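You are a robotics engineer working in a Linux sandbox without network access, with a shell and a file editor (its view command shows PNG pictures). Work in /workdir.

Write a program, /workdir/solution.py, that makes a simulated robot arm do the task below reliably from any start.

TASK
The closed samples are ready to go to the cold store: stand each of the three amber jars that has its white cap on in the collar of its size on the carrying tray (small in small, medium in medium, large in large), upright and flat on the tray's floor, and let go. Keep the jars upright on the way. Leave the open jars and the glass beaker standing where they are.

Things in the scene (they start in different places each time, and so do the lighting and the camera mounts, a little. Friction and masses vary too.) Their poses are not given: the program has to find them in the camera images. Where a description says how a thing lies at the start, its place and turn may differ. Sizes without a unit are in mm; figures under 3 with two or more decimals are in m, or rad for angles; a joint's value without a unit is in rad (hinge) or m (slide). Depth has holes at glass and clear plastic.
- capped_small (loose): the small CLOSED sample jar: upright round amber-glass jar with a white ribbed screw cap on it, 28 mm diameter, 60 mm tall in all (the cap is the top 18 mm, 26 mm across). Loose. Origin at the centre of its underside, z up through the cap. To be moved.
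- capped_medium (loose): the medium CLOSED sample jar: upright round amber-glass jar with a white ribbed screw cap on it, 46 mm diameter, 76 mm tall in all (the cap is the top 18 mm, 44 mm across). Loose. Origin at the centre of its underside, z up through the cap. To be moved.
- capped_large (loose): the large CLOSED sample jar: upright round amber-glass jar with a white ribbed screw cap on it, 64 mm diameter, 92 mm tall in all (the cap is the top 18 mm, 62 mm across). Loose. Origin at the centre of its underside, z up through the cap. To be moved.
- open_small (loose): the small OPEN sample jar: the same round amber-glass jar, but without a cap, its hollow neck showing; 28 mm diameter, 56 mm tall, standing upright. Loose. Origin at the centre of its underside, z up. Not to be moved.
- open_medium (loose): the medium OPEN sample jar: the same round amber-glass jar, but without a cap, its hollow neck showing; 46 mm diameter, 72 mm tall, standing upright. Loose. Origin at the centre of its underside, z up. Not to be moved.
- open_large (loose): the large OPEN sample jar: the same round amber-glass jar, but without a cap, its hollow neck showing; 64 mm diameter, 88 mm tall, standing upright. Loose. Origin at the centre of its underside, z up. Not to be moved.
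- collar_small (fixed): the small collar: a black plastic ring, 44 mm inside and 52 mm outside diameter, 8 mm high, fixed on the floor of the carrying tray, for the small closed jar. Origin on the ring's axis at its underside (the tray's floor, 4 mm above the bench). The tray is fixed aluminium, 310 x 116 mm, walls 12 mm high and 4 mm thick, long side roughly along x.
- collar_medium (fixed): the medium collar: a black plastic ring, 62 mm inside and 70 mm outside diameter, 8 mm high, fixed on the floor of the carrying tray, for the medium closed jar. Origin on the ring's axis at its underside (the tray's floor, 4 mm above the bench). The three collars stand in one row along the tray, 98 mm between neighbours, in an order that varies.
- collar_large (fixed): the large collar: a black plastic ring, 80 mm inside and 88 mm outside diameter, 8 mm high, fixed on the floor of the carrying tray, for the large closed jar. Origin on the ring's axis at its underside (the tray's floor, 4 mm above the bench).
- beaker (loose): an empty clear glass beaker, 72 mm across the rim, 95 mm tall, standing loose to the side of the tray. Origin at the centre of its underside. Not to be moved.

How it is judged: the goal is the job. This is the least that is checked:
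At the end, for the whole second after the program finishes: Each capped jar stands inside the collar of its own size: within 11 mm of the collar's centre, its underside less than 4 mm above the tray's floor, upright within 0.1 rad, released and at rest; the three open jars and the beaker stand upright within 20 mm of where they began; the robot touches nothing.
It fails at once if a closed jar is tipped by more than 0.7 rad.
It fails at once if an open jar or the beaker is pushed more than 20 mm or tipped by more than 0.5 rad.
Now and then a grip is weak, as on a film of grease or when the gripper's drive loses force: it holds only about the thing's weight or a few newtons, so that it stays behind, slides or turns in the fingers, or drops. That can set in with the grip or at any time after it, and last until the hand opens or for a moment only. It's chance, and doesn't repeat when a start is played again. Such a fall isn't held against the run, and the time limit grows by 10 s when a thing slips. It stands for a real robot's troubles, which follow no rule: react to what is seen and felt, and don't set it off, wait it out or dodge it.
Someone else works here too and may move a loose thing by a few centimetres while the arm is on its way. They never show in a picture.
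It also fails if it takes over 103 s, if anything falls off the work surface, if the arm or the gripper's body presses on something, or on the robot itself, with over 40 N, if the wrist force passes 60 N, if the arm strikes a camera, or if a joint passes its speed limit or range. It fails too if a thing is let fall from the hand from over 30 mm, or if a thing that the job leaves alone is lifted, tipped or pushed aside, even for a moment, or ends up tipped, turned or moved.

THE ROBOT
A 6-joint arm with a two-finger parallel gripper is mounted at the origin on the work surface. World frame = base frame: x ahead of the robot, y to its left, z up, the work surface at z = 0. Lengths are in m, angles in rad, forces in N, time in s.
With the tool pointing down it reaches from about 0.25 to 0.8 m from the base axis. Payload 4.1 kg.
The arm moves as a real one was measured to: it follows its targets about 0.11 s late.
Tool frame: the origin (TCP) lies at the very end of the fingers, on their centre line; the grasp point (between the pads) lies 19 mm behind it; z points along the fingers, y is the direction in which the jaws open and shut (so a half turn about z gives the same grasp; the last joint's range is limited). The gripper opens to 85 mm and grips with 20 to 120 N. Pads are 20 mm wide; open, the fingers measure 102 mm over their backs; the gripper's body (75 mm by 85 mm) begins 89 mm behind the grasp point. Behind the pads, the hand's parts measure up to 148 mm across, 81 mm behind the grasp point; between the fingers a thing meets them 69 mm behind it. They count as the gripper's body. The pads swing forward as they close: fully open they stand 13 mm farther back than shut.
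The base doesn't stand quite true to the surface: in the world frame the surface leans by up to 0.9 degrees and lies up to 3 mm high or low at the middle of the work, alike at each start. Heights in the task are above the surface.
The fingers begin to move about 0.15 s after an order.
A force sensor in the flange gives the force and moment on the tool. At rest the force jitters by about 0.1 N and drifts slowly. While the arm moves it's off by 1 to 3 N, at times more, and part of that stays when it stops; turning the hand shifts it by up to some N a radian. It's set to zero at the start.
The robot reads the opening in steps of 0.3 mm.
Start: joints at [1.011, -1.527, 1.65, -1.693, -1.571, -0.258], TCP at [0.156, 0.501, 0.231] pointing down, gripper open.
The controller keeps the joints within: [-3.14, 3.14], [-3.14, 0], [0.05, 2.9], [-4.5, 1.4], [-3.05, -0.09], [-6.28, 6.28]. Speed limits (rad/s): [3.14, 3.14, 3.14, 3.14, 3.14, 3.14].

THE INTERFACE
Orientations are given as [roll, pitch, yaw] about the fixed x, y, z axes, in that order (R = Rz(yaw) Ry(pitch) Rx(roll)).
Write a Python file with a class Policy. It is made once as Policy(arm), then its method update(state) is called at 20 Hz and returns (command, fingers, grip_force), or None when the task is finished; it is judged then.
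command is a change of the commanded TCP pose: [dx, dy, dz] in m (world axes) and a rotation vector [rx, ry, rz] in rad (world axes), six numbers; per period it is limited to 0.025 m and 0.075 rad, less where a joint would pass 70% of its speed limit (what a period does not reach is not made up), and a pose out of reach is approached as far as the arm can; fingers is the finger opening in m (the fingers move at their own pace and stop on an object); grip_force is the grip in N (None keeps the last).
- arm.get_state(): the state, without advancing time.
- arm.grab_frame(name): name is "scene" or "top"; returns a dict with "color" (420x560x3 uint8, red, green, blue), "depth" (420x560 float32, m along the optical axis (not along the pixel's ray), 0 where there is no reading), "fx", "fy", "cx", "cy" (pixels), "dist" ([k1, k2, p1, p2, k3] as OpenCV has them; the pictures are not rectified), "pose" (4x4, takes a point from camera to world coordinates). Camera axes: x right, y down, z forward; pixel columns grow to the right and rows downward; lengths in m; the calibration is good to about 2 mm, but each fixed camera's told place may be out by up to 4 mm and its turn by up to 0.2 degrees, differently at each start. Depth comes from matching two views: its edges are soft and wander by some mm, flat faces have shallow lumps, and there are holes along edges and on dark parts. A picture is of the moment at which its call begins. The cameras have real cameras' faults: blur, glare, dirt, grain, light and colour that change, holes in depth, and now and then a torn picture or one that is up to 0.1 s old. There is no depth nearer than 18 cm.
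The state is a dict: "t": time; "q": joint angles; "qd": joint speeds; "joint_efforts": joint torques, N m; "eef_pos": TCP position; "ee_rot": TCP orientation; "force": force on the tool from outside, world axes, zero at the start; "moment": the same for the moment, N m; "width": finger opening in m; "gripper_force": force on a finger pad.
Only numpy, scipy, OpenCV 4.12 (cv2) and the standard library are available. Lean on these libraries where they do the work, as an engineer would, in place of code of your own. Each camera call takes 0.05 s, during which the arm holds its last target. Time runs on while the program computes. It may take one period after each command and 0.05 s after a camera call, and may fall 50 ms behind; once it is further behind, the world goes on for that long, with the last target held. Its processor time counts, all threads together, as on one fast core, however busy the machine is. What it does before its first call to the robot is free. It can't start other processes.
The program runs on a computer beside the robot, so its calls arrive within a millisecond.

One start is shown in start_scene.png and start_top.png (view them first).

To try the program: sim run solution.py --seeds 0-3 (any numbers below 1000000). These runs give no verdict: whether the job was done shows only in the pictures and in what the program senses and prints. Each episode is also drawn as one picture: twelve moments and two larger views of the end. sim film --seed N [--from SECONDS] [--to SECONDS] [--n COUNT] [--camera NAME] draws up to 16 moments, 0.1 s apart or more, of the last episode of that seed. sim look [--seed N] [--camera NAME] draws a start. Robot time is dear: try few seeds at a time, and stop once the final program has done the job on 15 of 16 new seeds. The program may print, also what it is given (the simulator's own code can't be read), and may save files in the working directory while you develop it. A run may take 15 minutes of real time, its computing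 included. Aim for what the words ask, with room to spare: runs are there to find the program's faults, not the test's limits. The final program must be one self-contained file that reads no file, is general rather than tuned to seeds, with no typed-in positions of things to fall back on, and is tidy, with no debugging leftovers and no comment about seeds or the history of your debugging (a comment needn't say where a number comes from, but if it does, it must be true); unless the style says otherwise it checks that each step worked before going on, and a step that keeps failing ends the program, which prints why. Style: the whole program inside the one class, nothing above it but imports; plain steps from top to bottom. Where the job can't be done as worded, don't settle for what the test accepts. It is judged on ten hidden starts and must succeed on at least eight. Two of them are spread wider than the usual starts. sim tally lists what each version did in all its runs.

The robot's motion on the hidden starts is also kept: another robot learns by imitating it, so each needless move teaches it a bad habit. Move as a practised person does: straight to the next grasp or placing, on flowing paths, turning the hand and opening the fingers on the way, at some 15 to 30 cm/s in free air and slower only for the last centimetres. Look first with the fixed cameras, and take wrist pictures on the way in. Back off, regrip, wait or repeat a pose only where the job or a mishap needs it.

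View /workdir/start_scene.png

View /workdir/start_top.png

```bash
cd /workdir; ls -la; sim --help; nproc; python3 -c "import cv2,scipy,numpy;print(cv2.__version__,scipy.__version__,numpy.__version__)"
```

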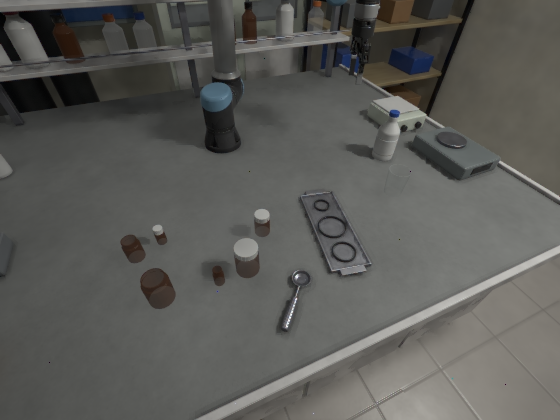

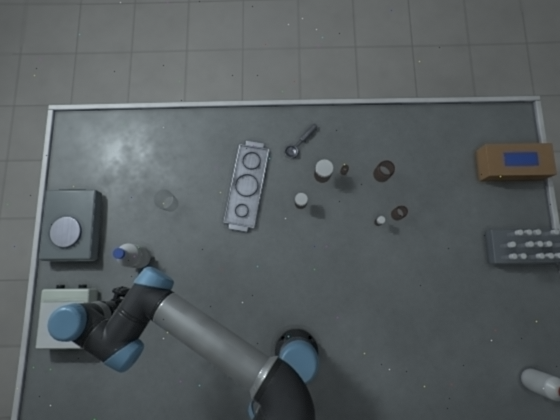

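```text
total 436
drwxr-xr-x  3 agent agent   4096 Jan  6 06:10 .
drwxr-xr-x 23 root  root    4096 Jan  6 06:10 ..
drwxr-xr-x  2 agent agent   4096 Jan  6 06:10 pics
-rw-r--r--  1 agent agent 213938 Jan  1  1970 start_scene.png
-rw-r--r--  1 agent agent 215230 Jan  1  1970 start_top.png
usage: sim [-h] {run,look,film,tally} ...

positional arguments:
  {run,look,film,tally}

options:
  -h, --help            show this help message and exit
4
4.12.0 1.16.1 2.3.5
```

```bash
cd /workdir; for c in run look film tally; do sim $c --help; done; ls pics
mkdir -p data dev
cat > dev/cap.py <<'E'
import numpy as np, pickle, time, os, glob
class Policy:
    def __init__(self, arm):
        self.arm=arm
    def update(self, state):
        fr={'scene':[], 'top':[]}
        for i in range(5):
            for n in fr:
                fr[n].append(self.arm.grab_frame(n))
        fr['state']=state
        k=len(glob.glob('/workdir/data/c*.pkl'))
        nm='/workdir/data/c%d_%d.pkl'%(time.time()*1000%1e9, os.getpid())
        pickle.dump(fr,open(nm,'wb'))
        print(nm, state)
        for n in ('scene','top'):
            print({k:v for k,v in fr[n][0].items() if k not in('color','depth')})
        return None
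E
sim run dev/cap.py --seeds 0-1; ls -la data pics
```

```text
usage: sim run [-h] [--seeds SEEDS] [--film] program

positional arguments:
  program

options:
  -h, --help     show this help message and exit
  --seeds SEEDS
  --film
usage: sim look [-h] [--seed SEED] [--camera CAMERA]

options:
  -h, --help       show this help message and exit
  --seed SEED
  --camera CAMERA
usage: sim film [-h] [--seed SEED] [--from START] [--to STOP] [--n N]
                [--camera CAMERA]

options:
  -h, --help       show this help message and exit
  --seed SEED
  --from START
  --to STOP
  --n N
  --camera CAMERA
usage: sim tally [-h] [program]

positional arguments:
  program

options:
  -h, --help  show this help message and exit
seed 0: ran (1.8 s)
  peaks (forces smoothed over 0.04 s; joint_speed as a share of its limit): {'wrist_N': 0.02, 'joint_speed': 0.0}
  printed:
    /workdir/data/c215832452_871.pkl {'t': 0.0, 'q': array([ 1.010904, -1.527096,  1.649604, -1.6932  , -1.5708  , -0.258108]), 'qd': array([ 3.26687613e-04, -2.43385638e-04, -1.18089338e-03, -3.43134945e-04,
           -1.31146793e-03, -9.67019664e-05]), 'joint_efforts': array([-3.75658853e-03, -2.49585402e+01, -2.29393980e+01, -2.54692384e+00,
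           -7.20486351e-03,  1.36463627e-02]), 'eef_pos': array([0.15604312, 0.50125897, 0.23115472]), 'ee_rot': array([-3.14156958e+00,  1.01808525e-04,  1.26901200e+00]), 'force': array([0., 0., 0.]), 'moment': array([-7.61587444e-05, -1.07157786e-03,  6.48208594e-04]), 'gripper_force': 0.0, 'width': 0.08532400000000001}
    {'fx': 294.62222222222226, 'fy': 294.62222222222226, 'cx': 279.5, 'cy': 209.5, 'dist': array([ 0.003 , -0.0001,  0.    ,  0.    ,  0.    ]), 'pose': array([[ 0.43041957,  0.654802  , -0.62126752,  1.0599369 ],
           [ 0.90258707, -0.30559985,  0.30322485, -0.23852323],
           [ 0.00869298, -0.69126194, -0.72255198,  0.68460141],
           [ 0.        ,  0.        ,  0.        ,  1.        ]])}
    {'fx': 384.58, 'fy': 384.58, 'cx': 279.5, 'cy': 209.5, 'dist': array([-0.05,  0.06,  0.  ,  0.  ,  0.  ]), 'pose': array([[-0.00586747, -0.98096127,  0.19411479,  0.23875059],
           [-0.99996741,  0.00683237,  0.00430162,  0.0162822 ],
           [-0.00554599, -0.19408322, -0.98096939,  1.39094881],
           [ 0.        ,  0.        ,  0.        ,  1.        ]])}
seed 1: ran (1.8 s)
  peaks (forces smoothed over 0.04 s; joint_speed as a share of its limit): {'wrist_N': 0.02, 'joint_speed': 0.0}
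  printed:
    /workdir/data/c215832674_873.pkl {'t': 0.0, 'q': array([ 1.010904, -1.527096,  1.649604, -1.6932  , -1.5708  , -0.258096]), 'qd': array([-2.25788722e-04,  1.46071647e-04, -1.06305970e-03, -4.38795928e-05,
            2.25901262e-04,  6.00396294e-04]), 'joint_efforts': array([ 3.61320818e-03, -2.50031054e+01, -2.29225776e+01, -2.54187679e+00,
            3.03499803e-02,  3.17003490e-02]), 'eef_pos': array([0.15604312, 0.50125897, 0.23115472]), 'ee_rot': array([-3.14156958e+00,  1.01808801e-04,  1.26900000e+00]), 'force': array([0., 0., 0.]), 'moment': array([0.0124202 , 0.00827965, 0.00468007]), 'gripper_force': 0.0, 'width': 0.08532400000000001}
    {'fx': 294.62222222222226, 'fy': 294.62222222222226, 'cx': 279.5, 'cy': 209.5, 'dist': array([ 0.003 , -0.0001,  0.    ,  0.    ,  0.    ]), 'pose': array([[ 0.46543033,  0.61913009, -0.63249707,  1.06182261],
           [ 0.88499856, -0.31558477,  0.34232118, -0.26027564],
           [ 0.0123349 , -0.71908566, -0.69481196,  0.64799302],
           [ 0.        ,  0.        ,  0.        ,  1.        ]])}
    {'fx': 384.58, 'fy': 384.58, 'cx': 279.5, 'cy': 209.5, 'dist': array([-0.05,  0.06,  0.  ,  0.  ,  0.  ]), 'pose': array([[-0.03796997, -0.97897525,  0.20041393,  0.2237445 ],
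           [-0.99917112,  0.04013983,  0.00677299,  0.02594729],
           [-0.01467517, -0.19999064, -0.9796879 ,  1.41367913],
           [ 0.        ,  0.        ,  0.        ,  1.        ]])}
2 run
data:
total 32176
drwxr-xr-x 2 agent agent     4096 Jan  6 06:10 .
drwxr-xr-x 5 agent agent     4096 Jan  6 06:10 ..
-rw-r--r-- 1 agent agent 16468626 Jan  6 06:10 c215832452_871.pkl
-rw-r--r-- 1 agent agent 16468626 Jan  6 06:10 c215832674_873.pkl

pics:
total 8
drwxr-xr-x 2 agent agent 4096 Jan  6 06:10 .
drwxr-xr-x 5 agent agent 4096 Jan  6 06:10 ..
```

```bash
cd /workdir; sim run dev/cap.py --seeds 2-15 >/dev/null; i=0; for f in $(ls data/c*.pkl | sort); do mv $f data/s$i.pkl; i=$((i+1)); done; ls data
cat > dev/mont.py <<'E'
import pickle,cv2,numpy as np
for n in('top','scene'):
  for part in (0,1):
    ims=[pickle.load(open(f'data/s{i}.pkl','rb'))[n][0]['color'][...,::-1] for i in range(part*8,part*8+8)]
    ims.append(ims[0]*0)
    cv2.imwrite(f'pics/m_{n}{part}.png',np.vstack([np.hstack(ims[r*3:r*3+3]) for r in range(3)]))
E
python3 dev/mont.py
```

View /workdir/pics/m_top0.png

View /workdir/pics/m_scene0.png

View /workdir/pics/m_top1.png

View /workdir/pics/m_scene1.png

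```text
s0.pkl
s1.pkl
s10.pkl
s11.pkl
s12.pkl
s13.pkl
s14.pkl
s15.pkl
s2.pkl
s3.pkl
s4.pkl
s5.pkl
s6.pkl
s7.pkl
s8.pkl
s9.pkl
```

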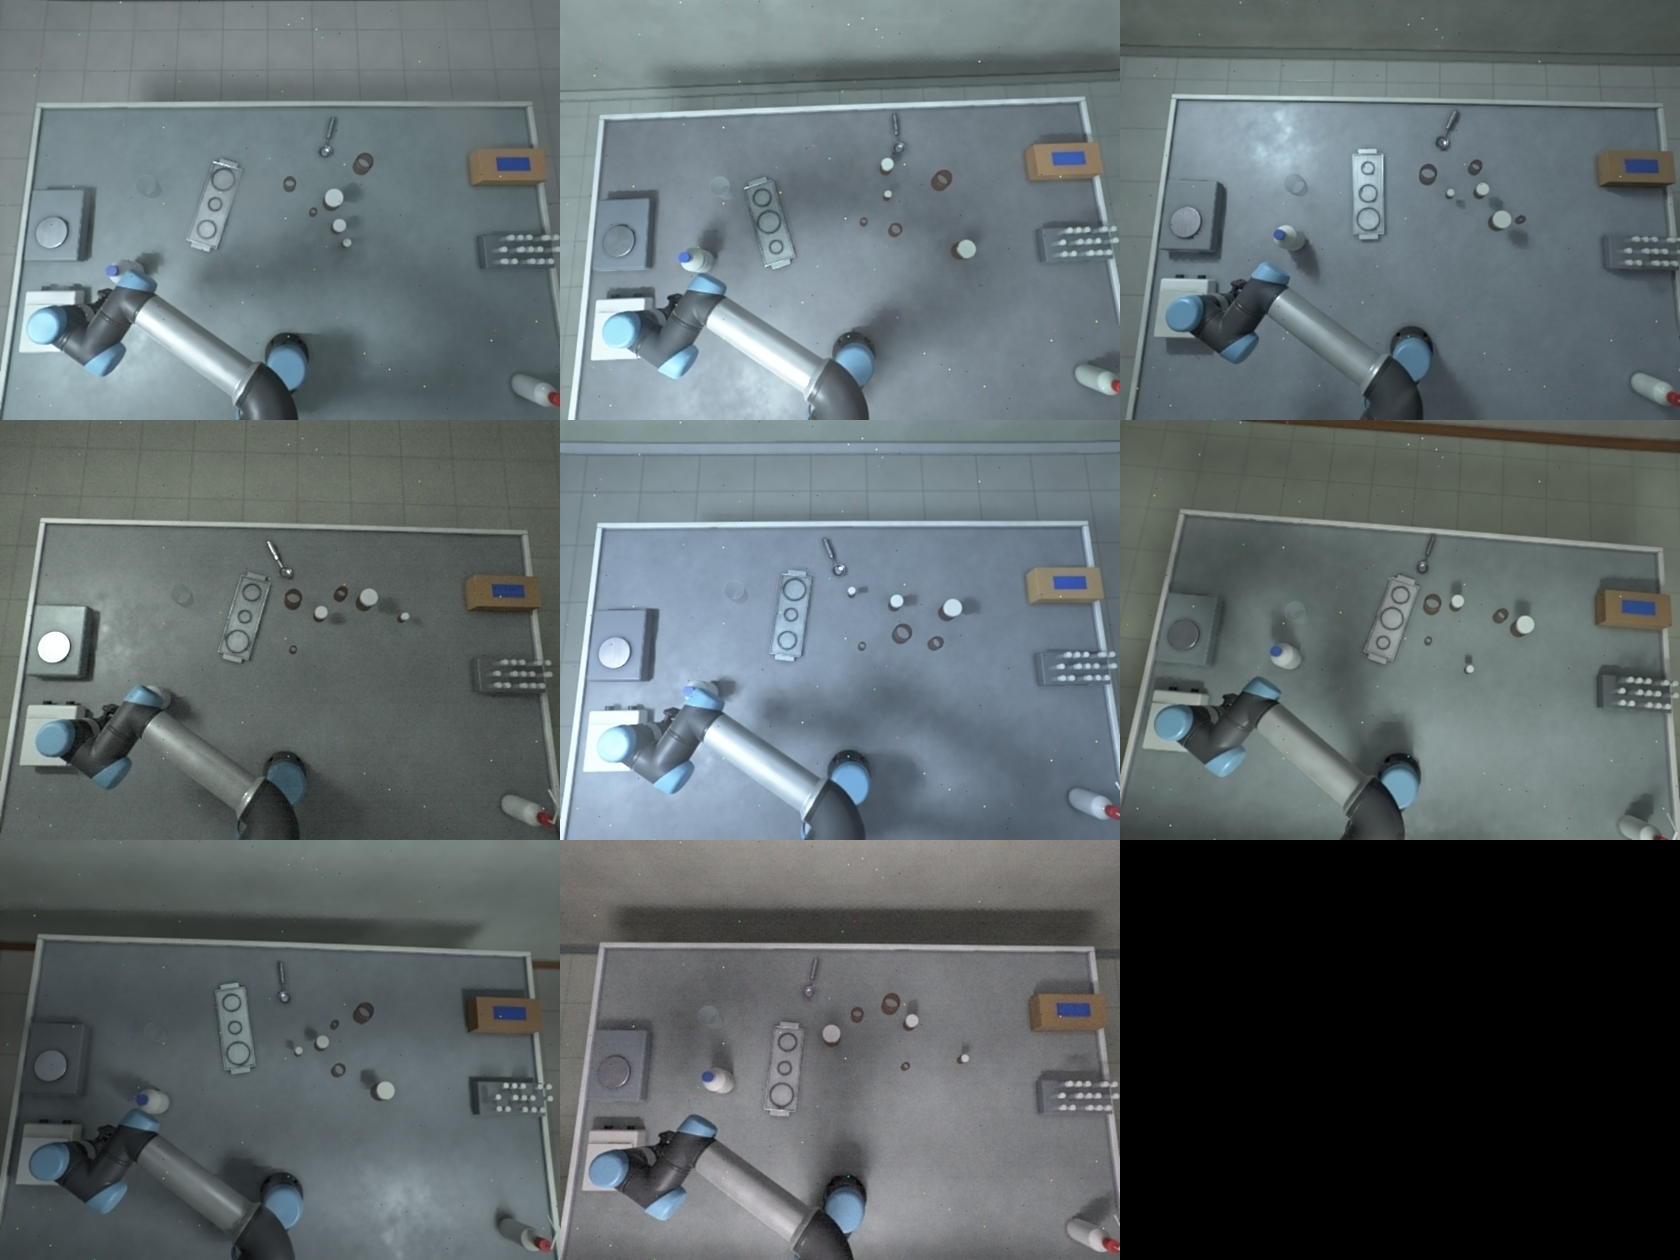

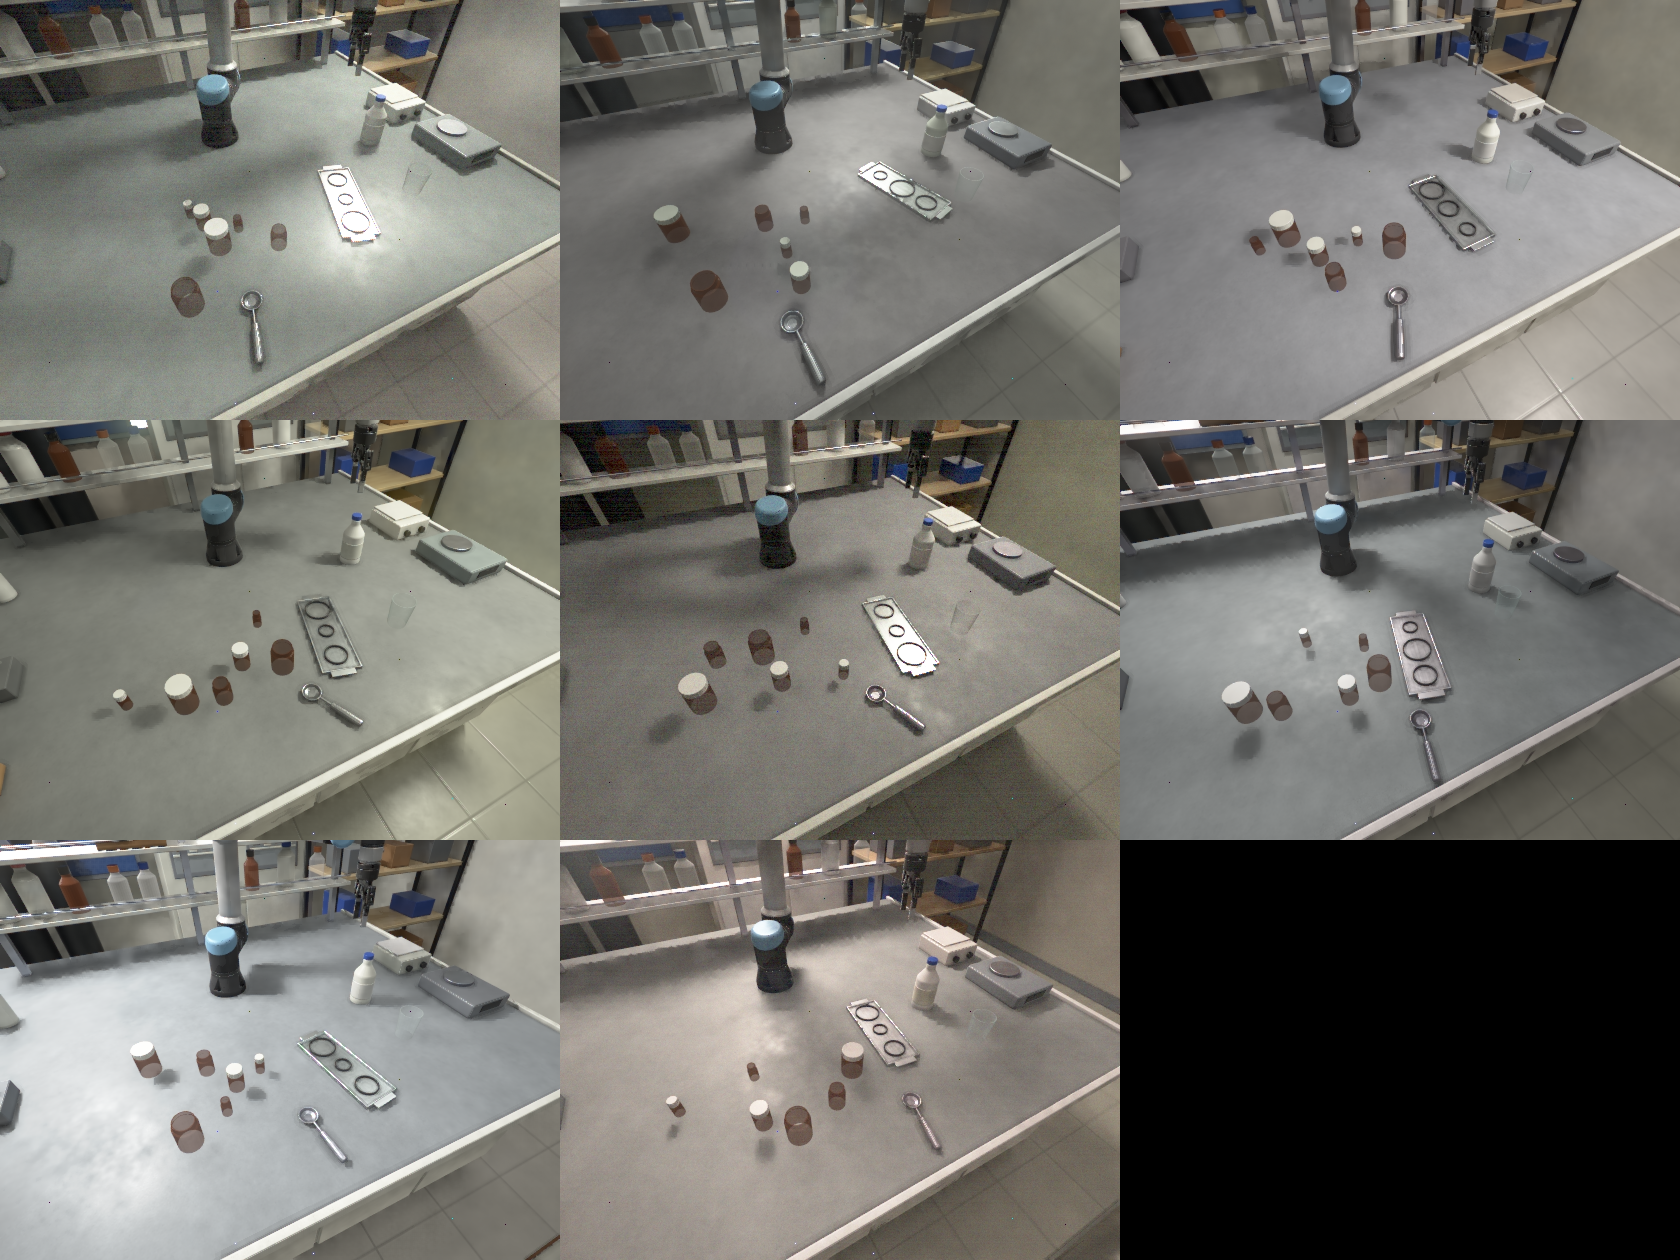

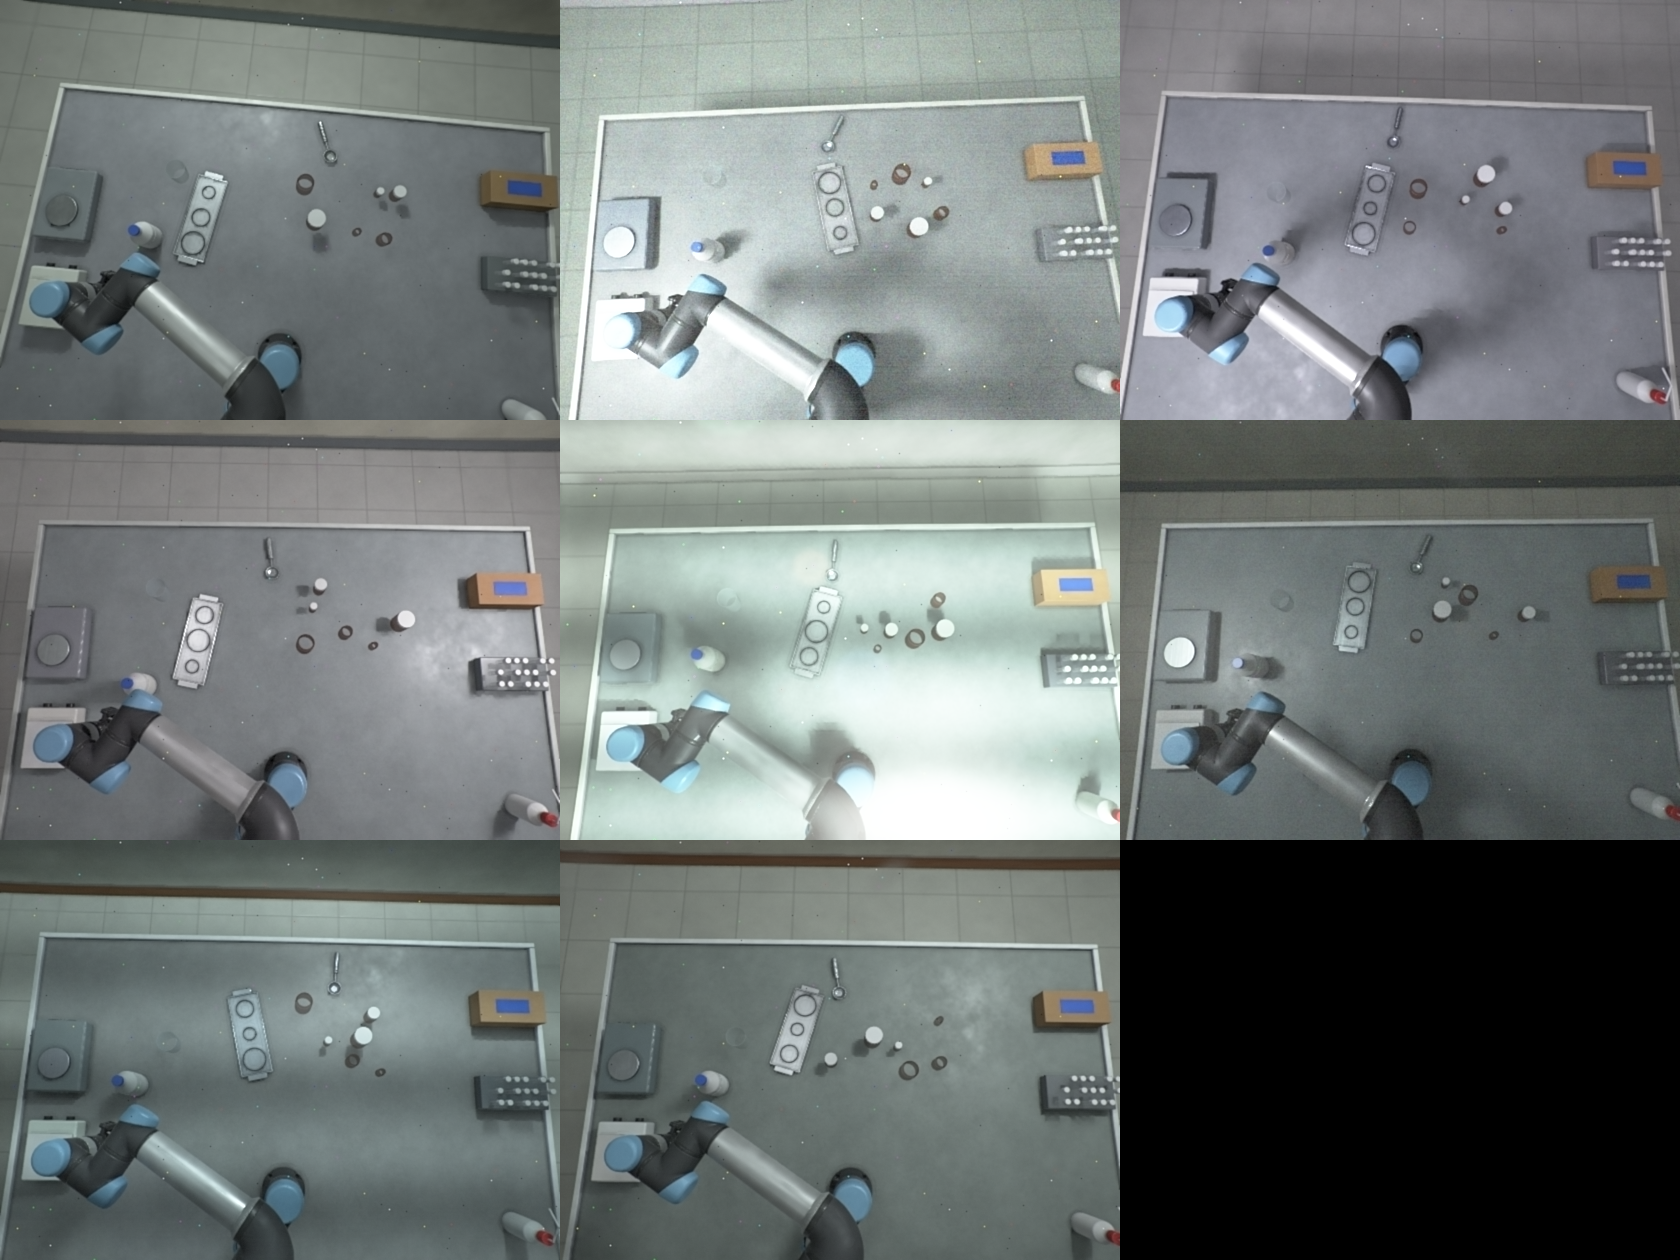

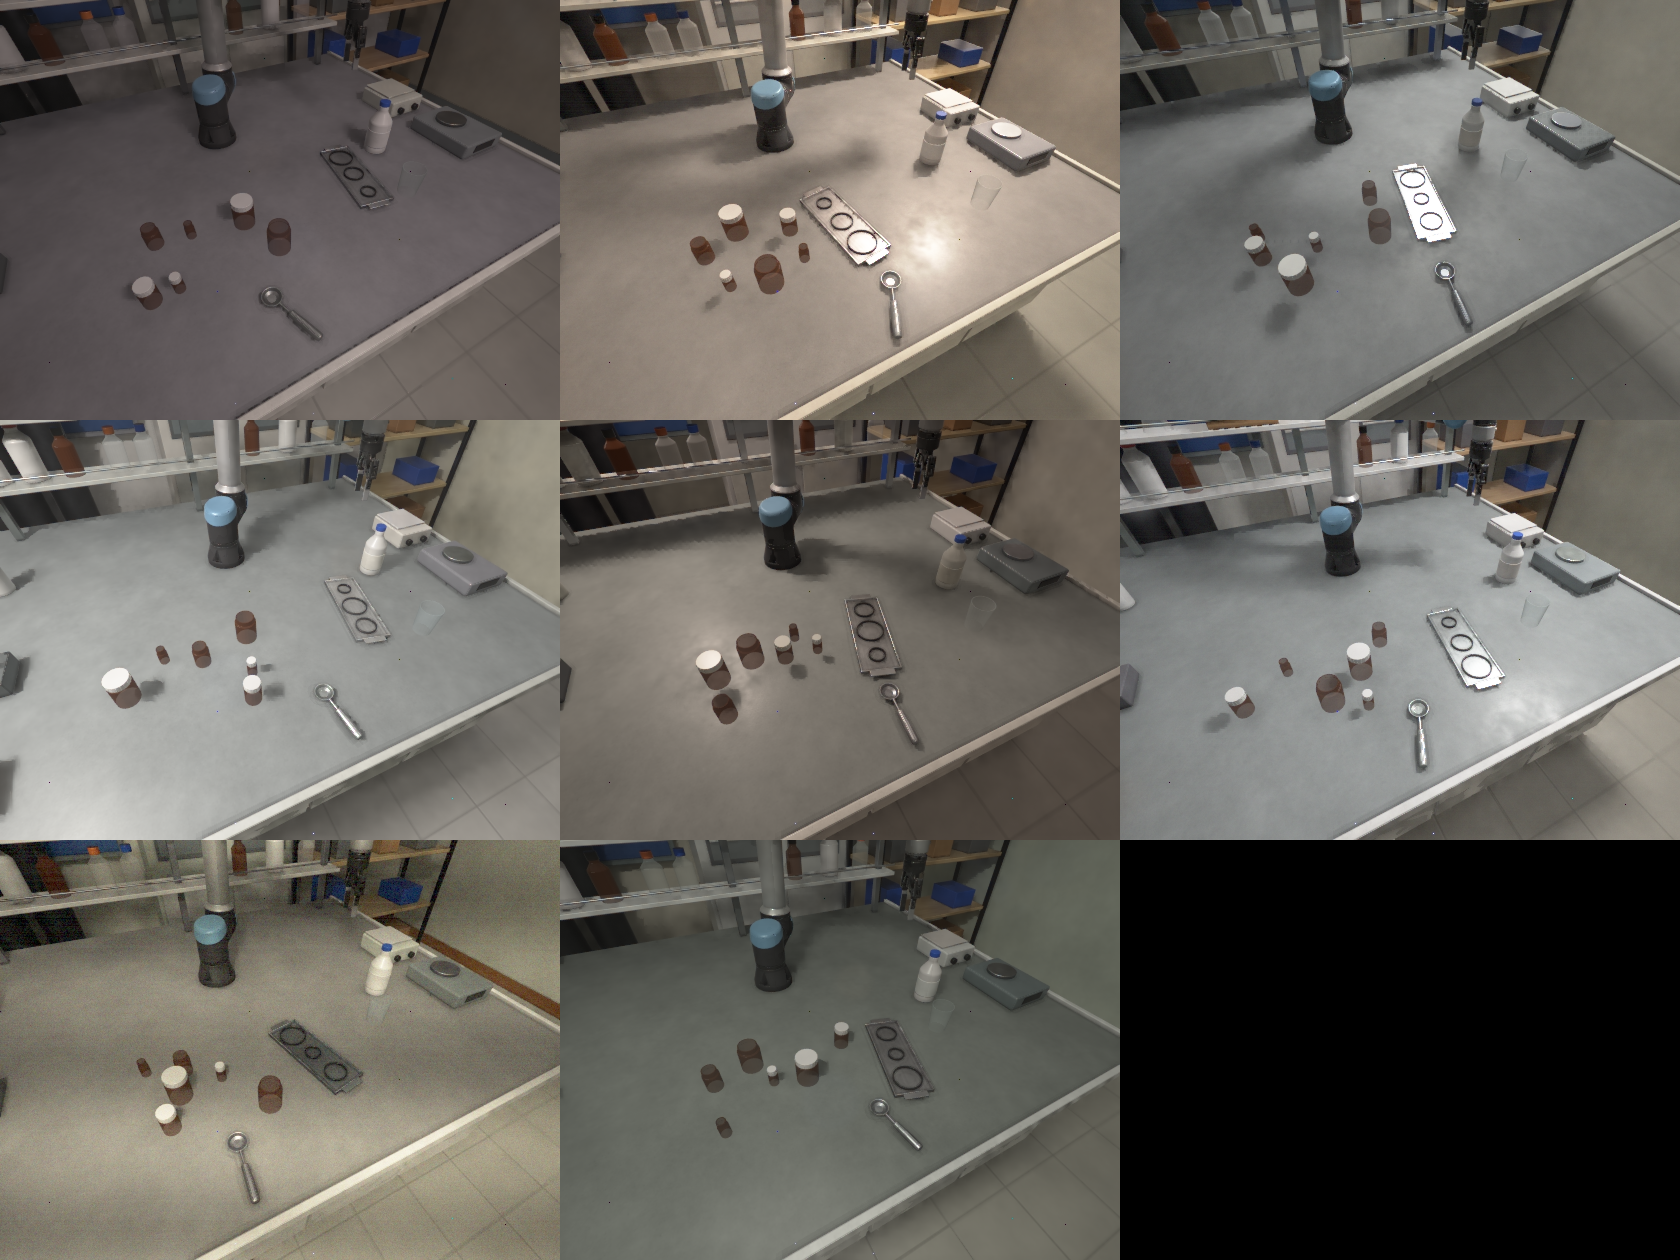

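```bash
cd /workdir; cat > dev/common.py <<'E'
import pickle,cv2,numpy as np
def load(i): return pickle.load(open(f'/workdir/data/s{i}.pkl','rb'))
def K(f): return np.array([[f['fx'],0,f['cx']],[0,f['fy'],f['cy']],[0,0,1.]])
def rays(f):
    u,v=np.meshgrid(np.arange(560.),np.arange(420.))
    p=cv2.undistortPoints(np.stack([u,v],-1).reshape(-1,1,2),K(f),f['dist']).reshape(420,560,2)
    return np.dstack([p,np.ones((420,560))])
def cloud(f,d=None):
    d=f['depth'] if d is None else d
    P=(rays(f)*d[...,None])@f['pose'][:3,:3].T+f['pose'][:3,3]
    P[d==0]=np.nan
    return P
def proj(f,P):
    c=(P-f['pose'][:3,3])@f['pose'][:3,:3]
    x=c[...,0]/c[...,2];y=c[...,1]/c[...,2];r=x*x+y*y;k=f['dist'];s=1+k[0]*r+k[1]*r*r+k[4]*r**3
    return np.stack([f['fx']*x*s+f['cx'],f['fy']*y*s+f['cy']],-1)
E
cat > dev/v1.py <<'E'
from common import *
import sys
rows=[]
for i in map(int,sys.argv[1:]):
  D=load(i)
  for n,(u0,v0,w,h) in (('top',(110,110,330,170)),('scene',(100,140,330,170))):
    f=D[n][0];P=cloud(f);z=P[...,2]
    m=(P[...,0]>.25)&(P[...,0]<.8)&(abs(P[...,1])<.5)&(abs(z)<.02)
    A=np.c_[P[m][:,0]-.5,P[m][:,1],np.ones(m.sum())];c=np.linalg.lstsq(A,z[m],rcond=None)[0]
    print(i,n,c,np.std(A@c-z[m]))
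    zz=z-(c[0]*(P[...,0]-.5)+c[1]*P[...,1]+c[2])
    im=cv2.applyColorMap(np.clip((np.nan_to_num(zz)+.015)/.115*255,0,255).astype(np.uint8),cv2.COLORMAP_TURBO);im[np.isnan(z)]=0
    rows.append(cv2.resize(np.hstack([f['color'][v0:v0+h,u0:u0+w,::-1],im[v0:v0+h,u0:u0+w]]),None,fx=2.6,fy=2.6,interpolation=cv2.INTER_NEAREST))
cv2.imwrite('/workdir/pics/v.png',np.vstack(rows))
E
python3 dev/v1.py 0 12;  cp pics/v.png pics/v0.png; python3 dev/v1.py 1 2 3 4 5 6 7 8 9 10 11 13 14 15 | sort -k2,2 -s
```

View /workdir/pics/v0.png

```text
0 top [ 4.39634947e-06  9.17679013e-03 -3.82725218e-04] 0.0035808601919930143
0 scene [-0.00458874  0.01055889  0.00440329] 0.002680367500052932
12 top [-0.00360978  0.0065985   0.00030631] 0.003788829479759855
12 scene [-0.0035757   0.00759912 -0.00319077] 0.002765624580109184
1 scene [-0.0009385   0.01031791 -0.00195808] 0.002541488368136313
2 scene [ 9.95759778e-05  7.14641339e-03 -3.90415632e-03] 0.0028292607378793038
3 scene [-0.00065064  0.01196741 -0.00224816] 0.002787780751671594
4 scene [-0.00214301  0.00706783 -0.001803  ] 0.0027161265877264805
5 scene [-0.00287323  0.00906896  0.00178664] 0.002779805406516673
6 scene [ 0.0013436   0.00586417 -0.0051236 ] 0.0028153466929684116
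7 scene [-0.0008552   0.00796028  0.00024886] 0.0025733229886581483
8 scene [-0.0039392   0.00860776 -0.00220258] 0.002559171439272561
9 scene [-0.00043065  0.0106001  -0.0021252 ] 0.0027029195818620627
10 scene [ 0.00068254  0.00848894 -0.00150672] 0.0026316197380586563
11 scene [ 0.00107074  0.00658169 -0.00648314] 0.0026873171598309404
13 scene [ 0.00283334  0.00733871 -0.00143327] 0.0026954045490582617
14 scene [-0.0006466   0.01101247 -0.00197261] 0.0027811599422773708
15 scene [ 0.00039071  0.01143772 -0.00491985] 0.002707834544894803
1 top [-0.00235231  0.01200145 -0.00823847] 0.003808545879467021
2 top [-3.28473256e-05  5.27640254e-03  8.16306798e-04] 0.003691218476296751
3 top [0.00298526 0.00751657 0.0008864 ] 0.003715601942756601
4 top [ 0.00037959  0.00913103 -0.0022654 ] 0.003722809695502364
5 top [-0.00038098  0.00614579 -0.00517275] 0.003826352291195562
6 top [0.00081886 0.00803737 0.00102636] 0.0037034965938894174
7 top [-0.00176062  0.00554177 -0.00394137] 0.00372009529112364
8 top [ 0.00033666  0.0072862  -0.00156391] 0.0036750490206105117
9 top [-0.00094077  0.00687862 -0.0037513 ] 0.003692145425818775
10 top [-0.00257194  0.0102006  -0.00038093] 0.0037436119529438397
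11 top [-0.00052826  0.01097195 -0.00266505] 0.003680127864057299
13 top [ 0.00206985  0.00731426 -0.00039914] 0.0037373087030517552
14 top [-0.00022112  0.00609712  0.00107272] 0.0036934651575467933
15 top [-0.00225749  0.00936734 -0.00370292] 0.0038104868761711366
```

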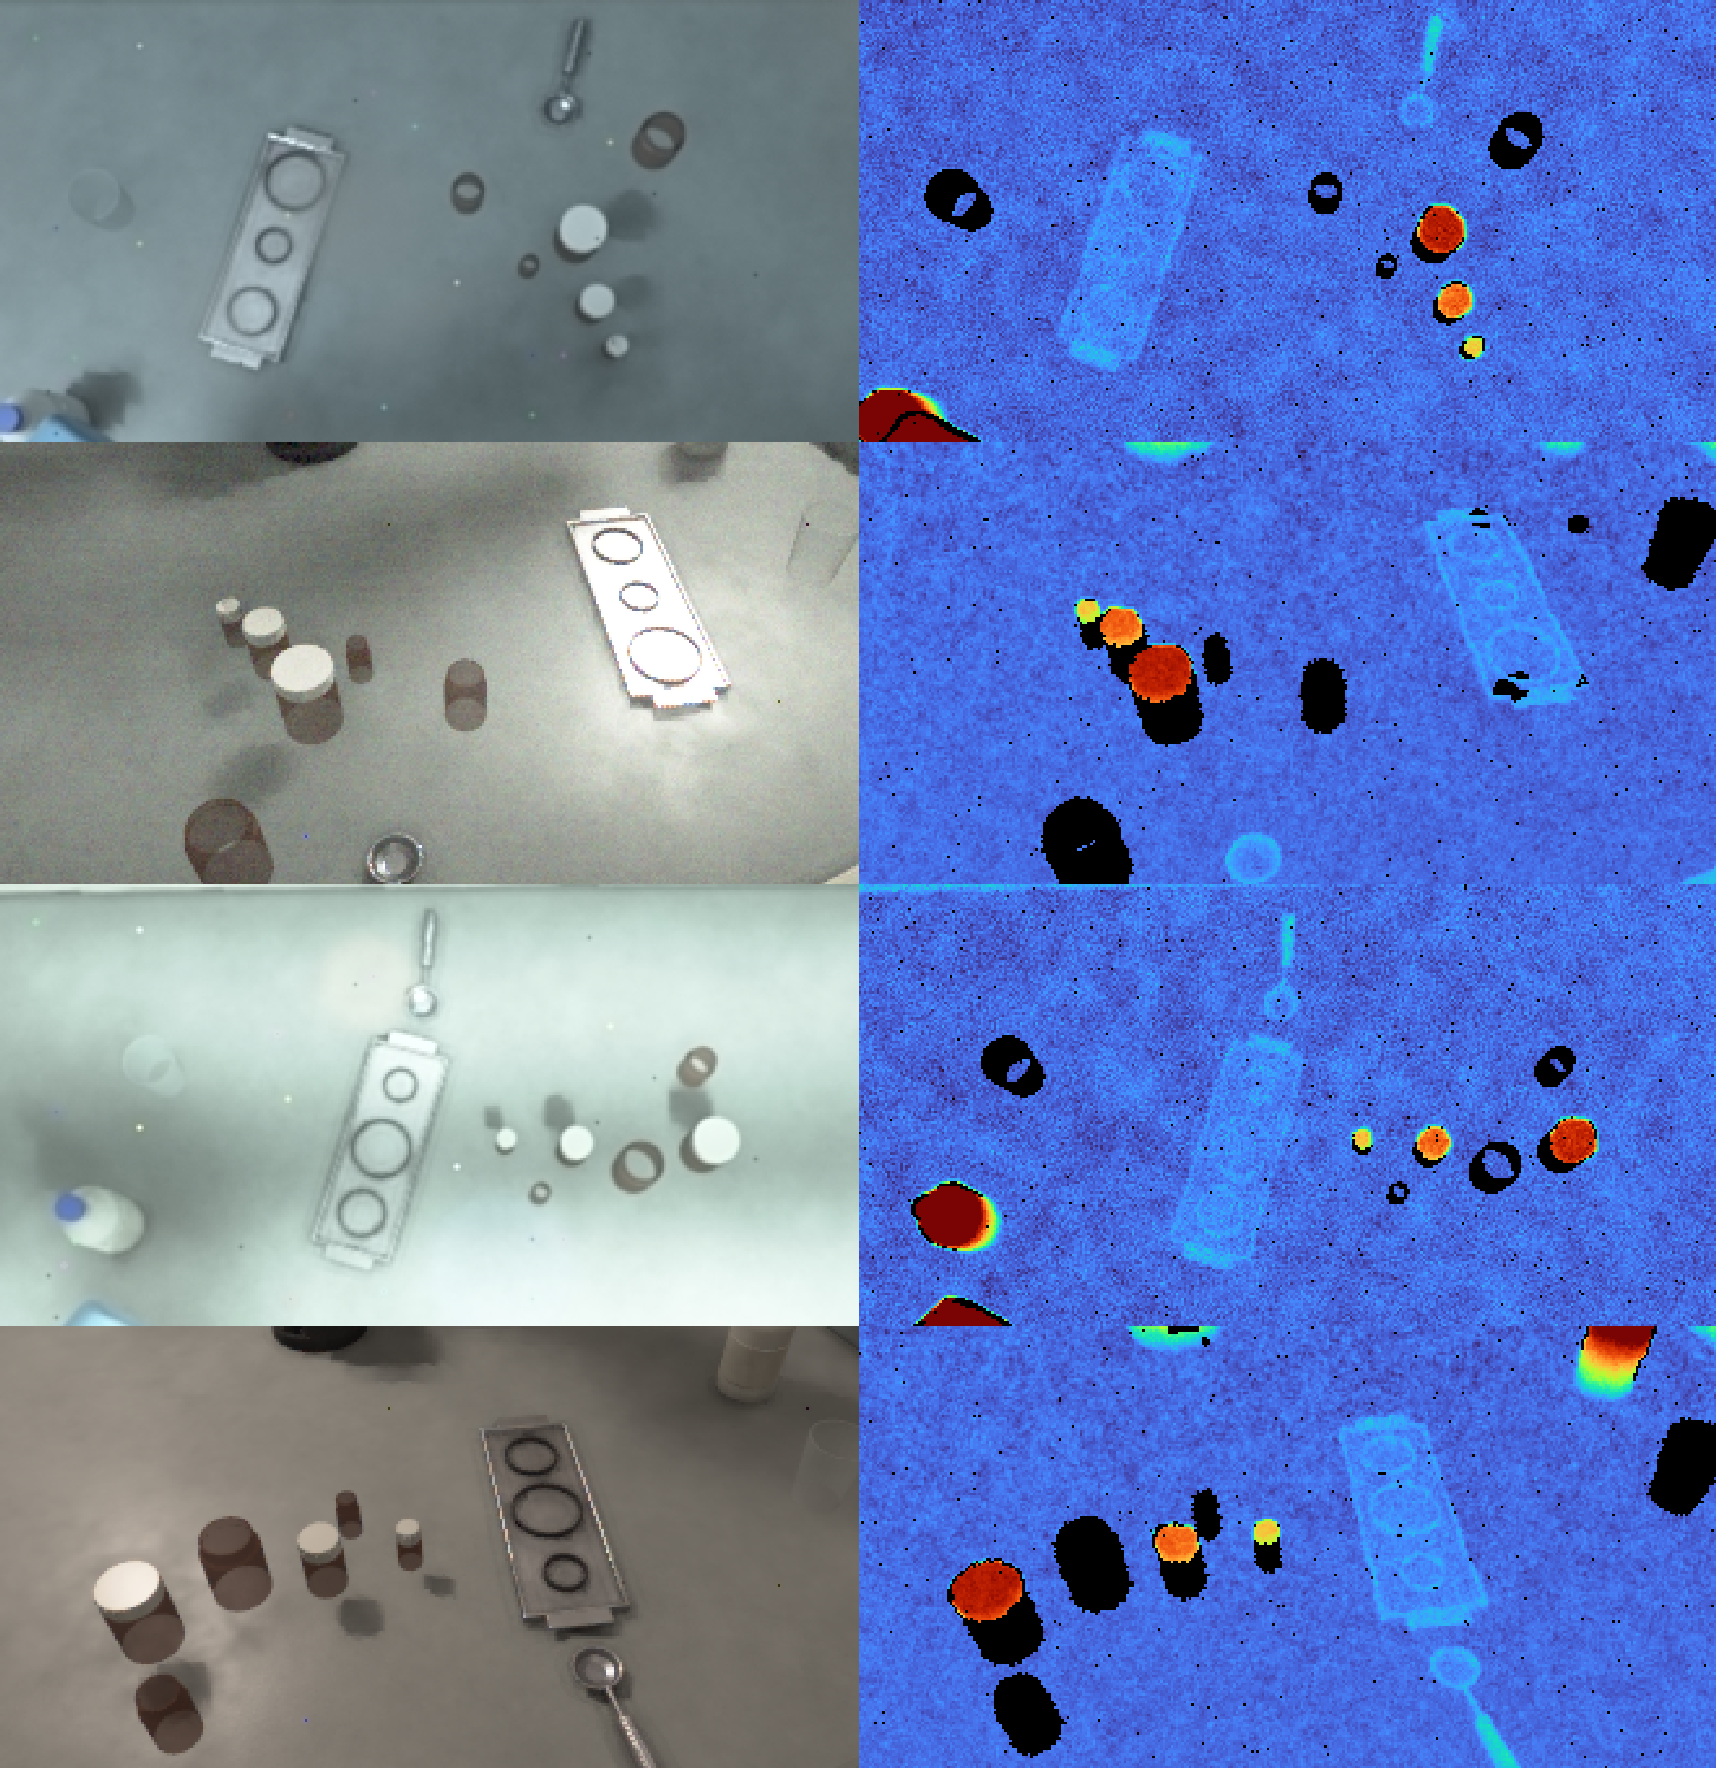

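```bash
cd /workdir; cat > dev/p1.py <<'E'
from common import *
from scipy import ndimage as ni, optimize as op
import itertools,time
J=[(.013,.060),(.022,.076),(.031,.092)]; C=[.024,.033,.042]
def plane(P):
    z=P[...,2];m=(P[...,0]>.2)&(P[...,0]<.8)&(abs(P[...,1])<.55)&(abs(z)<.025)
    Q=P[m];A=np.c_[Q[:,:2],np.ones(len(Q))];k=np.ones(len(Q),bool)
    for _ in range(4):
        c=np.linalg.lstsq(A[k],Q[k,2],rcond=None)[0];k=abs(A@c-Q[:,2])<.005
    return c
def lift(c,xy,h): return np.concatenate([xy,(xy@c[:2]+c[2]+h)[...,None]],-1)
def samp(im,uv):
    return ni.map_coordinates(im,[uv[...,1],uv[...,0]],order=1,mode='nearest')
def caps(f,c,P):
    h=P[...,2]-(P[...,:2]@c[:2]+c[2]);out=[]
    m=(h>.045)&(h<.11)&(P[...,0]>.25)&(P[...,0]<.8)&(P[...,1]<.2)&(P[...,1]>-.55)
    Q=P[m];hh=h[m]
    g=np.zeros((200,200),np.uint8);ij=((Q[:,:2]-[.1,-.6])/.005).astype(int);g[ij[:,0],ij[:,1]]=1
    lab,n=ni.label(g,np.ones((3,3)));l=lab[ij[:,0],ij[:,1]];res={}
    for k in range(1,n+1):
        if (l==k).sum()<15: continue
        top=np.percentile(hh[l==k],65);s=int(np.argmin([abs(top-j[1]) for j in J]))
        t=(l==k)&(hh>J[s][1]-.006)
        xy=Q[t,:2].mean(0)
        if s in res and res[s][3]>t.sum(): continue
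        # colour edge
        gray=f['color'].astype(np.float32)[...,1:].mean(-1)
        a=np.linspace(0,2*np.pi,48,endpoint=False);d=np.c_[np.cos(a),np.sin(a)]
        def cost(p):
            return -np.mean(samp(gray,proj(f,lift(c,p+d*(J[s][0]-.002),J[s][1])))-samp(gray,proj(f,lift(c,p+d*(J[s][0]+.002),J[s][1]))))
        r=op.minimize(cost,xy,method='Nelder-Mead',options=dict(initial_simplex=xy+np.array([[0,0],[.002,0],[0,.002]]),xatol=1e-4,fatol=1))
        res[s]=(xy,r.x,np.median(hh[t])-J[s][1],t.sum())
    return res
def collars(f,c):
    st=.002;X,Y=np.meshgrid(np.arange(.2,.85,st),np.arange(-.2,.55,st),indexing='ij')
    uv=proj(f,lift(c,np.dstack([X,Y]),.009)).astype(np.float32)
    g=np.log(cv2.remap(f['color'].astype(np.float32).mean(-1),uv[...,0],uv[...,1],cv2.INTER_LINEAR)+10)
    maps=[]
    for r in C:
        n=int(r/st)+7;d=np.hypot(*np.mgrid[-n:n+1,-n:n+1])*st-r
        a=np.exp(-(d/.003)**2);b=np.exp(-((abs(d)-.008)/.002)**2)
        maps.append(cv2.filter2D(g,-1,b/b.sum()-a/a.sum()))
    out=[]
    for m in maps:
        i,j=np.unravel_index(m.argmax(),m.shape)
        di=.5*(m[i-1,j]-m[i+1,j])/(m[i-1,j]-2*m[i,j]+m[i+1,j]);dj=.5*(m[i,j-1]-m[i,j+1])/(m[i,j-1]-2*m[i,j]+m[i,j+1])
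        mm=m.copy();mm[max(i-8,0):i+9,max(j-8,0):j+9]=0
        out.append((X[i,j]+di*st,Y[i,j]+dj*st,m.max(),mm.max()))
    return np.array(out)
np.set_printoptions(precision=1,suppress=True,linewidth=200)
for i in range(16):
    D=load(i);R={}
    for n in('top','scene'):
        f=D[n][0];P=cloud(f);c=plane(P);R[n]=(caps(f,c,P),collars(f,c),c)
    t,s=R['top'],R['scene']
    print(i,'dep',np.array([t[0][k][0]-s[0][k][0] for k in range(3)]).ravel()*1e3,'col',np.array([t[0][k][1]-s[0][k][1] for k in range(3)]).ravel()*1e3,'ring',(t[1]-s[1])[:,:2].ravel()*1e3)
    print('     top d-c',np.array([t[0][k][0]-t[0][k][1] for k in range(3)]).ravel()*1e3,'scene d-c',np.array([s[0][k][0]-s[0][k][1] for k in range(3)]).ravel()*1e3,'h',np.array([[q[0][k][2] for k in range(3)] for q in(t,s)]).ravel()*1e3,'sc',t[1][:,2]/t[1][:,3],s[1][:,2]/s[1][:,3])
E
python3 dev/p1.py
```

```text
0 dep [-3.4  6.5  0.6  4.8 -1.3  3.2] col [3.7 3.5 3.8 2.7 3.4 3. ] ring [3.6 2.6 3.5 2.5 4.  2.5]
     top d-c [-3.5  3.   0.3 -0.2 -1.7 -0.8] scene d-c [ 3.6  0.   3.5 -2.2  3.  -0.9] h [-2.  -1.  -0.8 -1.9  0.1 -1. ] sc [1.4 1.3 1.7] [1.5 2.3 1.6]
1 dep [-13.1  10.5  -7.4   9.3 -10.8   8.4] col [-3.9  7.8 -3.9  7.6 -6.1  5.5] ring [-6.1 10.8 -5.4 11.  -6.  10.7]
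     top d-c [-5.1  2.  -0.8 -0.9 -0.3  2.3] scene d-c [ 4.2 -0.7  2.8 -2.7  4.3 -0.6] h [-0.5 -2.5  0.5 -1.  -0.8 -0.8] sc [1.6 1.9 2.7] [2.9 3.4 3.1]
2 dep [-1.  -1.3 -5.6  0.1 -5.3 -0.1] col [ 0.2 -2.5  0.4 -2.3  0.6 -1.8] ring [-0.3 -3.3 -0.1 -3.2 -0.4 -3.3]
     top d-c [ 0.7  0.1 -3.4  1.  -2.   0.1] scene d-c [ 1.9 -1.   2.6 -1.4  3.9 -1.7] h [-0.9 -0.1 -1.5 -1.6  0.3 -0.9] sc [1.5 1.4 2.7] [2.  2.5 2.7]
3 dep [ 0.6  4.1 -0.6 -0.5 -1.5 -0.2] col [ 4.9 -0.8  4.4 -0.5  4.3 -0.6] ring [ 4.  -1.1  4.3 -0.6  3.8 -0.6]
     top d-c [-1.2  4.5 -2.9 -1.3 -2.1 -0.6] scene d-c [ 3.  -0.4  2.  -1.4  3.7 -1. ] h [-0.8 -0.7 -1.5 -0.4 -0.6 -0.5] sc [1.8 1.4 2.3] [2.3 3.1 2.4]
4 dep [-6.6  2.6 -7.7  4.2 -9.9  3. ] col [-2.1  1.7 -2.7  1.2 -3.3  2.1] ring [-0.9  0.7 -0.5  1.2 -0.9  0.6]
     top d-c [-1.2 -0.  -2.6  1.  -2.   0.1] scene d-c [ 3.3 -0.9  2.4 -2.1  4.6 -0.8] h [-2.1  0.2 -0.1 -1.1 -0.5 -0.4] sc [1.9 2.1 2.3] [2.5 2.5 3.6]
5 dep [-8.9  4.6 -8.2  0.9 -9.3 -1.3] col [-3.3 -0.6 -2.7 -1.8 -4.2 -1.4] ring [-2.1 -0.5 -2.5 -1.8 -2.5 -1. ]
     top d-c [-1.1  5.  -2.6  1.1 -0.9  0.1] scene d-c [ 4.5 -0.2  2.9 -1.6  4.2  0. ] h [-1.6 -0.7 -1.5 -1.  -0.4 -0.3] sc [2.  1.7 2.3] [2.3 3.3 3.6]
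6 dep [ -9.5  -0.1 -11.    2.1  -9.8   1.9] col [-4.5 -0.3 -4.7 -1.2 -3.1 -0.2] ring [-5.  -1.1 -4.9 -1.3 -5.  -0.4]
     top d-c [-2.2  0.9 -2.9  1.4 -1.1  3.5] scene d-c [ 2.8  0.8  3.4 -1.8  5.6  1.5] h [-1.3 -0.9  0.3 -0.7  0.2 -0.8] sc [1.5 2.7 3. ] [2.2 4.2 2.7]
7 dep [ -6.6  -2.3  -7.8   1.5 -10.1  -0.2] col [-3.9 -3.  -4.1 -1.5 -3.8 -1.1] ring [-4.6 -0.6 -4.4 -0.5 -5.5 -0.1]
     top d-c [ 1.1  0.7 -0.6  2.3 -2.5 -2.5] scene d-c [ 3.8  0.1  3.1 -0.7  3.8 -3.4] h [-0.7  0.7 -0.7 -0.3 -0.4 -1. ] sc [1.7 2.4 1.9] [3.1 2.9 3. ]
8 dep [-1.6  1.7 -1.6  1.4 -6.3  1.3] col [ 1.3 -0.5  1.8 -0.4  0.7 -2.7] ring [-1.7 -2.9 -2.2 -3.2 -2.7 -3.5]
     top d-c [-1.7  2.4 -0.5  1.2 -2.1  2.6] scene d-c [ 1.2  0.2  2.9 -0.6  4.9 -1.5] h [-0.9 -1.  -0.2 -1.1  0.  -0.1] sc [1.8 1.6 2.1] [2.8 2.8 2.8]
9 dep [2.5 2.1 1.7 1.5 0.4 3.9] col [6.1 2.  6.2 0.2 7.  0.7] ring [ 7.2 -0.4  7.6 -0.8  7.3 -0.5]
     top d-c [-0.7 -1.1 -0.9 -0.8 -1.9  1.6] scene d-c [ 3.  -1.2  3.6 -2.2  4.7 -1.7] h [-0.7  0.6 -1.1 -0.8  0.1 -0.3] sc [1.4 2.  3.1] [2.2 2.8 4.5]
10 dep [-11.    0.5 -10.9   0.2  -9.2   0.9] col [-4.6 -1.5 -3.7 -2.5 -4.6 -2.4] ring [-3.2 -3.1 -3.4 -3.4 -3.6 -2.7]
     top d-c [-3.4  1.9 -3.1  3.2 -0.8  2.6] scene d-c [ 3.  -0.1  4.1  0.5  3.8 -0.7] h [-1.6 -0.4 -0.5 -1.1 -0.8 -0.1] sc [1.6 1.4 2.5] [2.  3.  3.8]
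11 dep [-3.   2.3 -8.4  4.  -5.9  4.7] col [-1.1  2.4 -1.   1.7 -0.9  1.9] ring [-1.   2.2 -1.2  2.5 -0.9  2.4]
     top d-c [ 0.4  0.2 -4.4  1.8 -1.5  3.4] scene d-c [ 2.4  0.4  3.  -0.5  3.4  0.6] h [-2.1 -1.4 -0.2 -0.   0.4 -0.6] sc [2.3 1.3 3.4] [2.6 2.5 3.4]
12 dep [-7.5  6.5 -6.3  5.4 -9.2  1.5] col [-2.8  2.3 -2.7  2.  -2.5  3.6] ring [-3.7  1.3 -2.9  1.4 -3.2  1.5]
     top d-c [-0.7  3.5  0.8  1.1 -1.2 -1.7] scene d-c [ 3.9 -0.7  4.4 -2.2  5.5  0.4] h [ 0.1 -0.4 -2.3 -0.2 -0.8 -0.1] sc [2.4 1.9 3.4] [2.7 2.8 3. ]
13 dep [ 0.3  2.7 -1.5  2.8 -5.3  2.9] col [3.  0.8 3.6 1.1 2.1 1.3] ring [2.2 2.1 2.8 2.1 3.1 1.6]
     top d-c [-0.3  0.9 -0.9  1.4 -3.4 -1.2] scene d-c [ 2.5 -0.9  4.2 -0.3  4.  -2.7] h [-0.9 -1.7 -0.7 -0.6 -0.4 -1.2] sc [1.5 2.4 1.8] [2.6 3.2 4.1]
14 dep [-4.9  3.5 -5.6  3.3 -4.3  3.5] col [-2.2  2.2 -1.4  1.9 -1.6  2.3] ring [-3.6  1.7 -3.2  2.  -3.8  2.1]
     top d-c [-0.9  0.7 -1.7  0.4 -0.2  1.3] scene d-c [ 1.8 -0.6  2.6 -0.9  2.5  0. ] h [-2.  -1.4 -0.6 -0.8 -0.2 -0.7] sc [1.9 2.  2.3] [2.6 2.6 3.5]
15 dep [-7.9  6.8 -5.4  5.9 -6.4  5.9] col [0.6 3.2 0.4 0.9 0.7 2.7] ring [-1.5  2.9 -1.5  2.7 -1.2  3.2]
     top d-c [-3.8  2.3 -1.2  0.7 -3.6  2.4] scene d-c [ 4.7 -1.4  4.6 -4.3  3.5 -0.9] h [-0.4 -1.  -0.3 -1.2 -0.3 -1. ] sc [1.7 2.7 2.2] [2.8 2.  3.7]
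```

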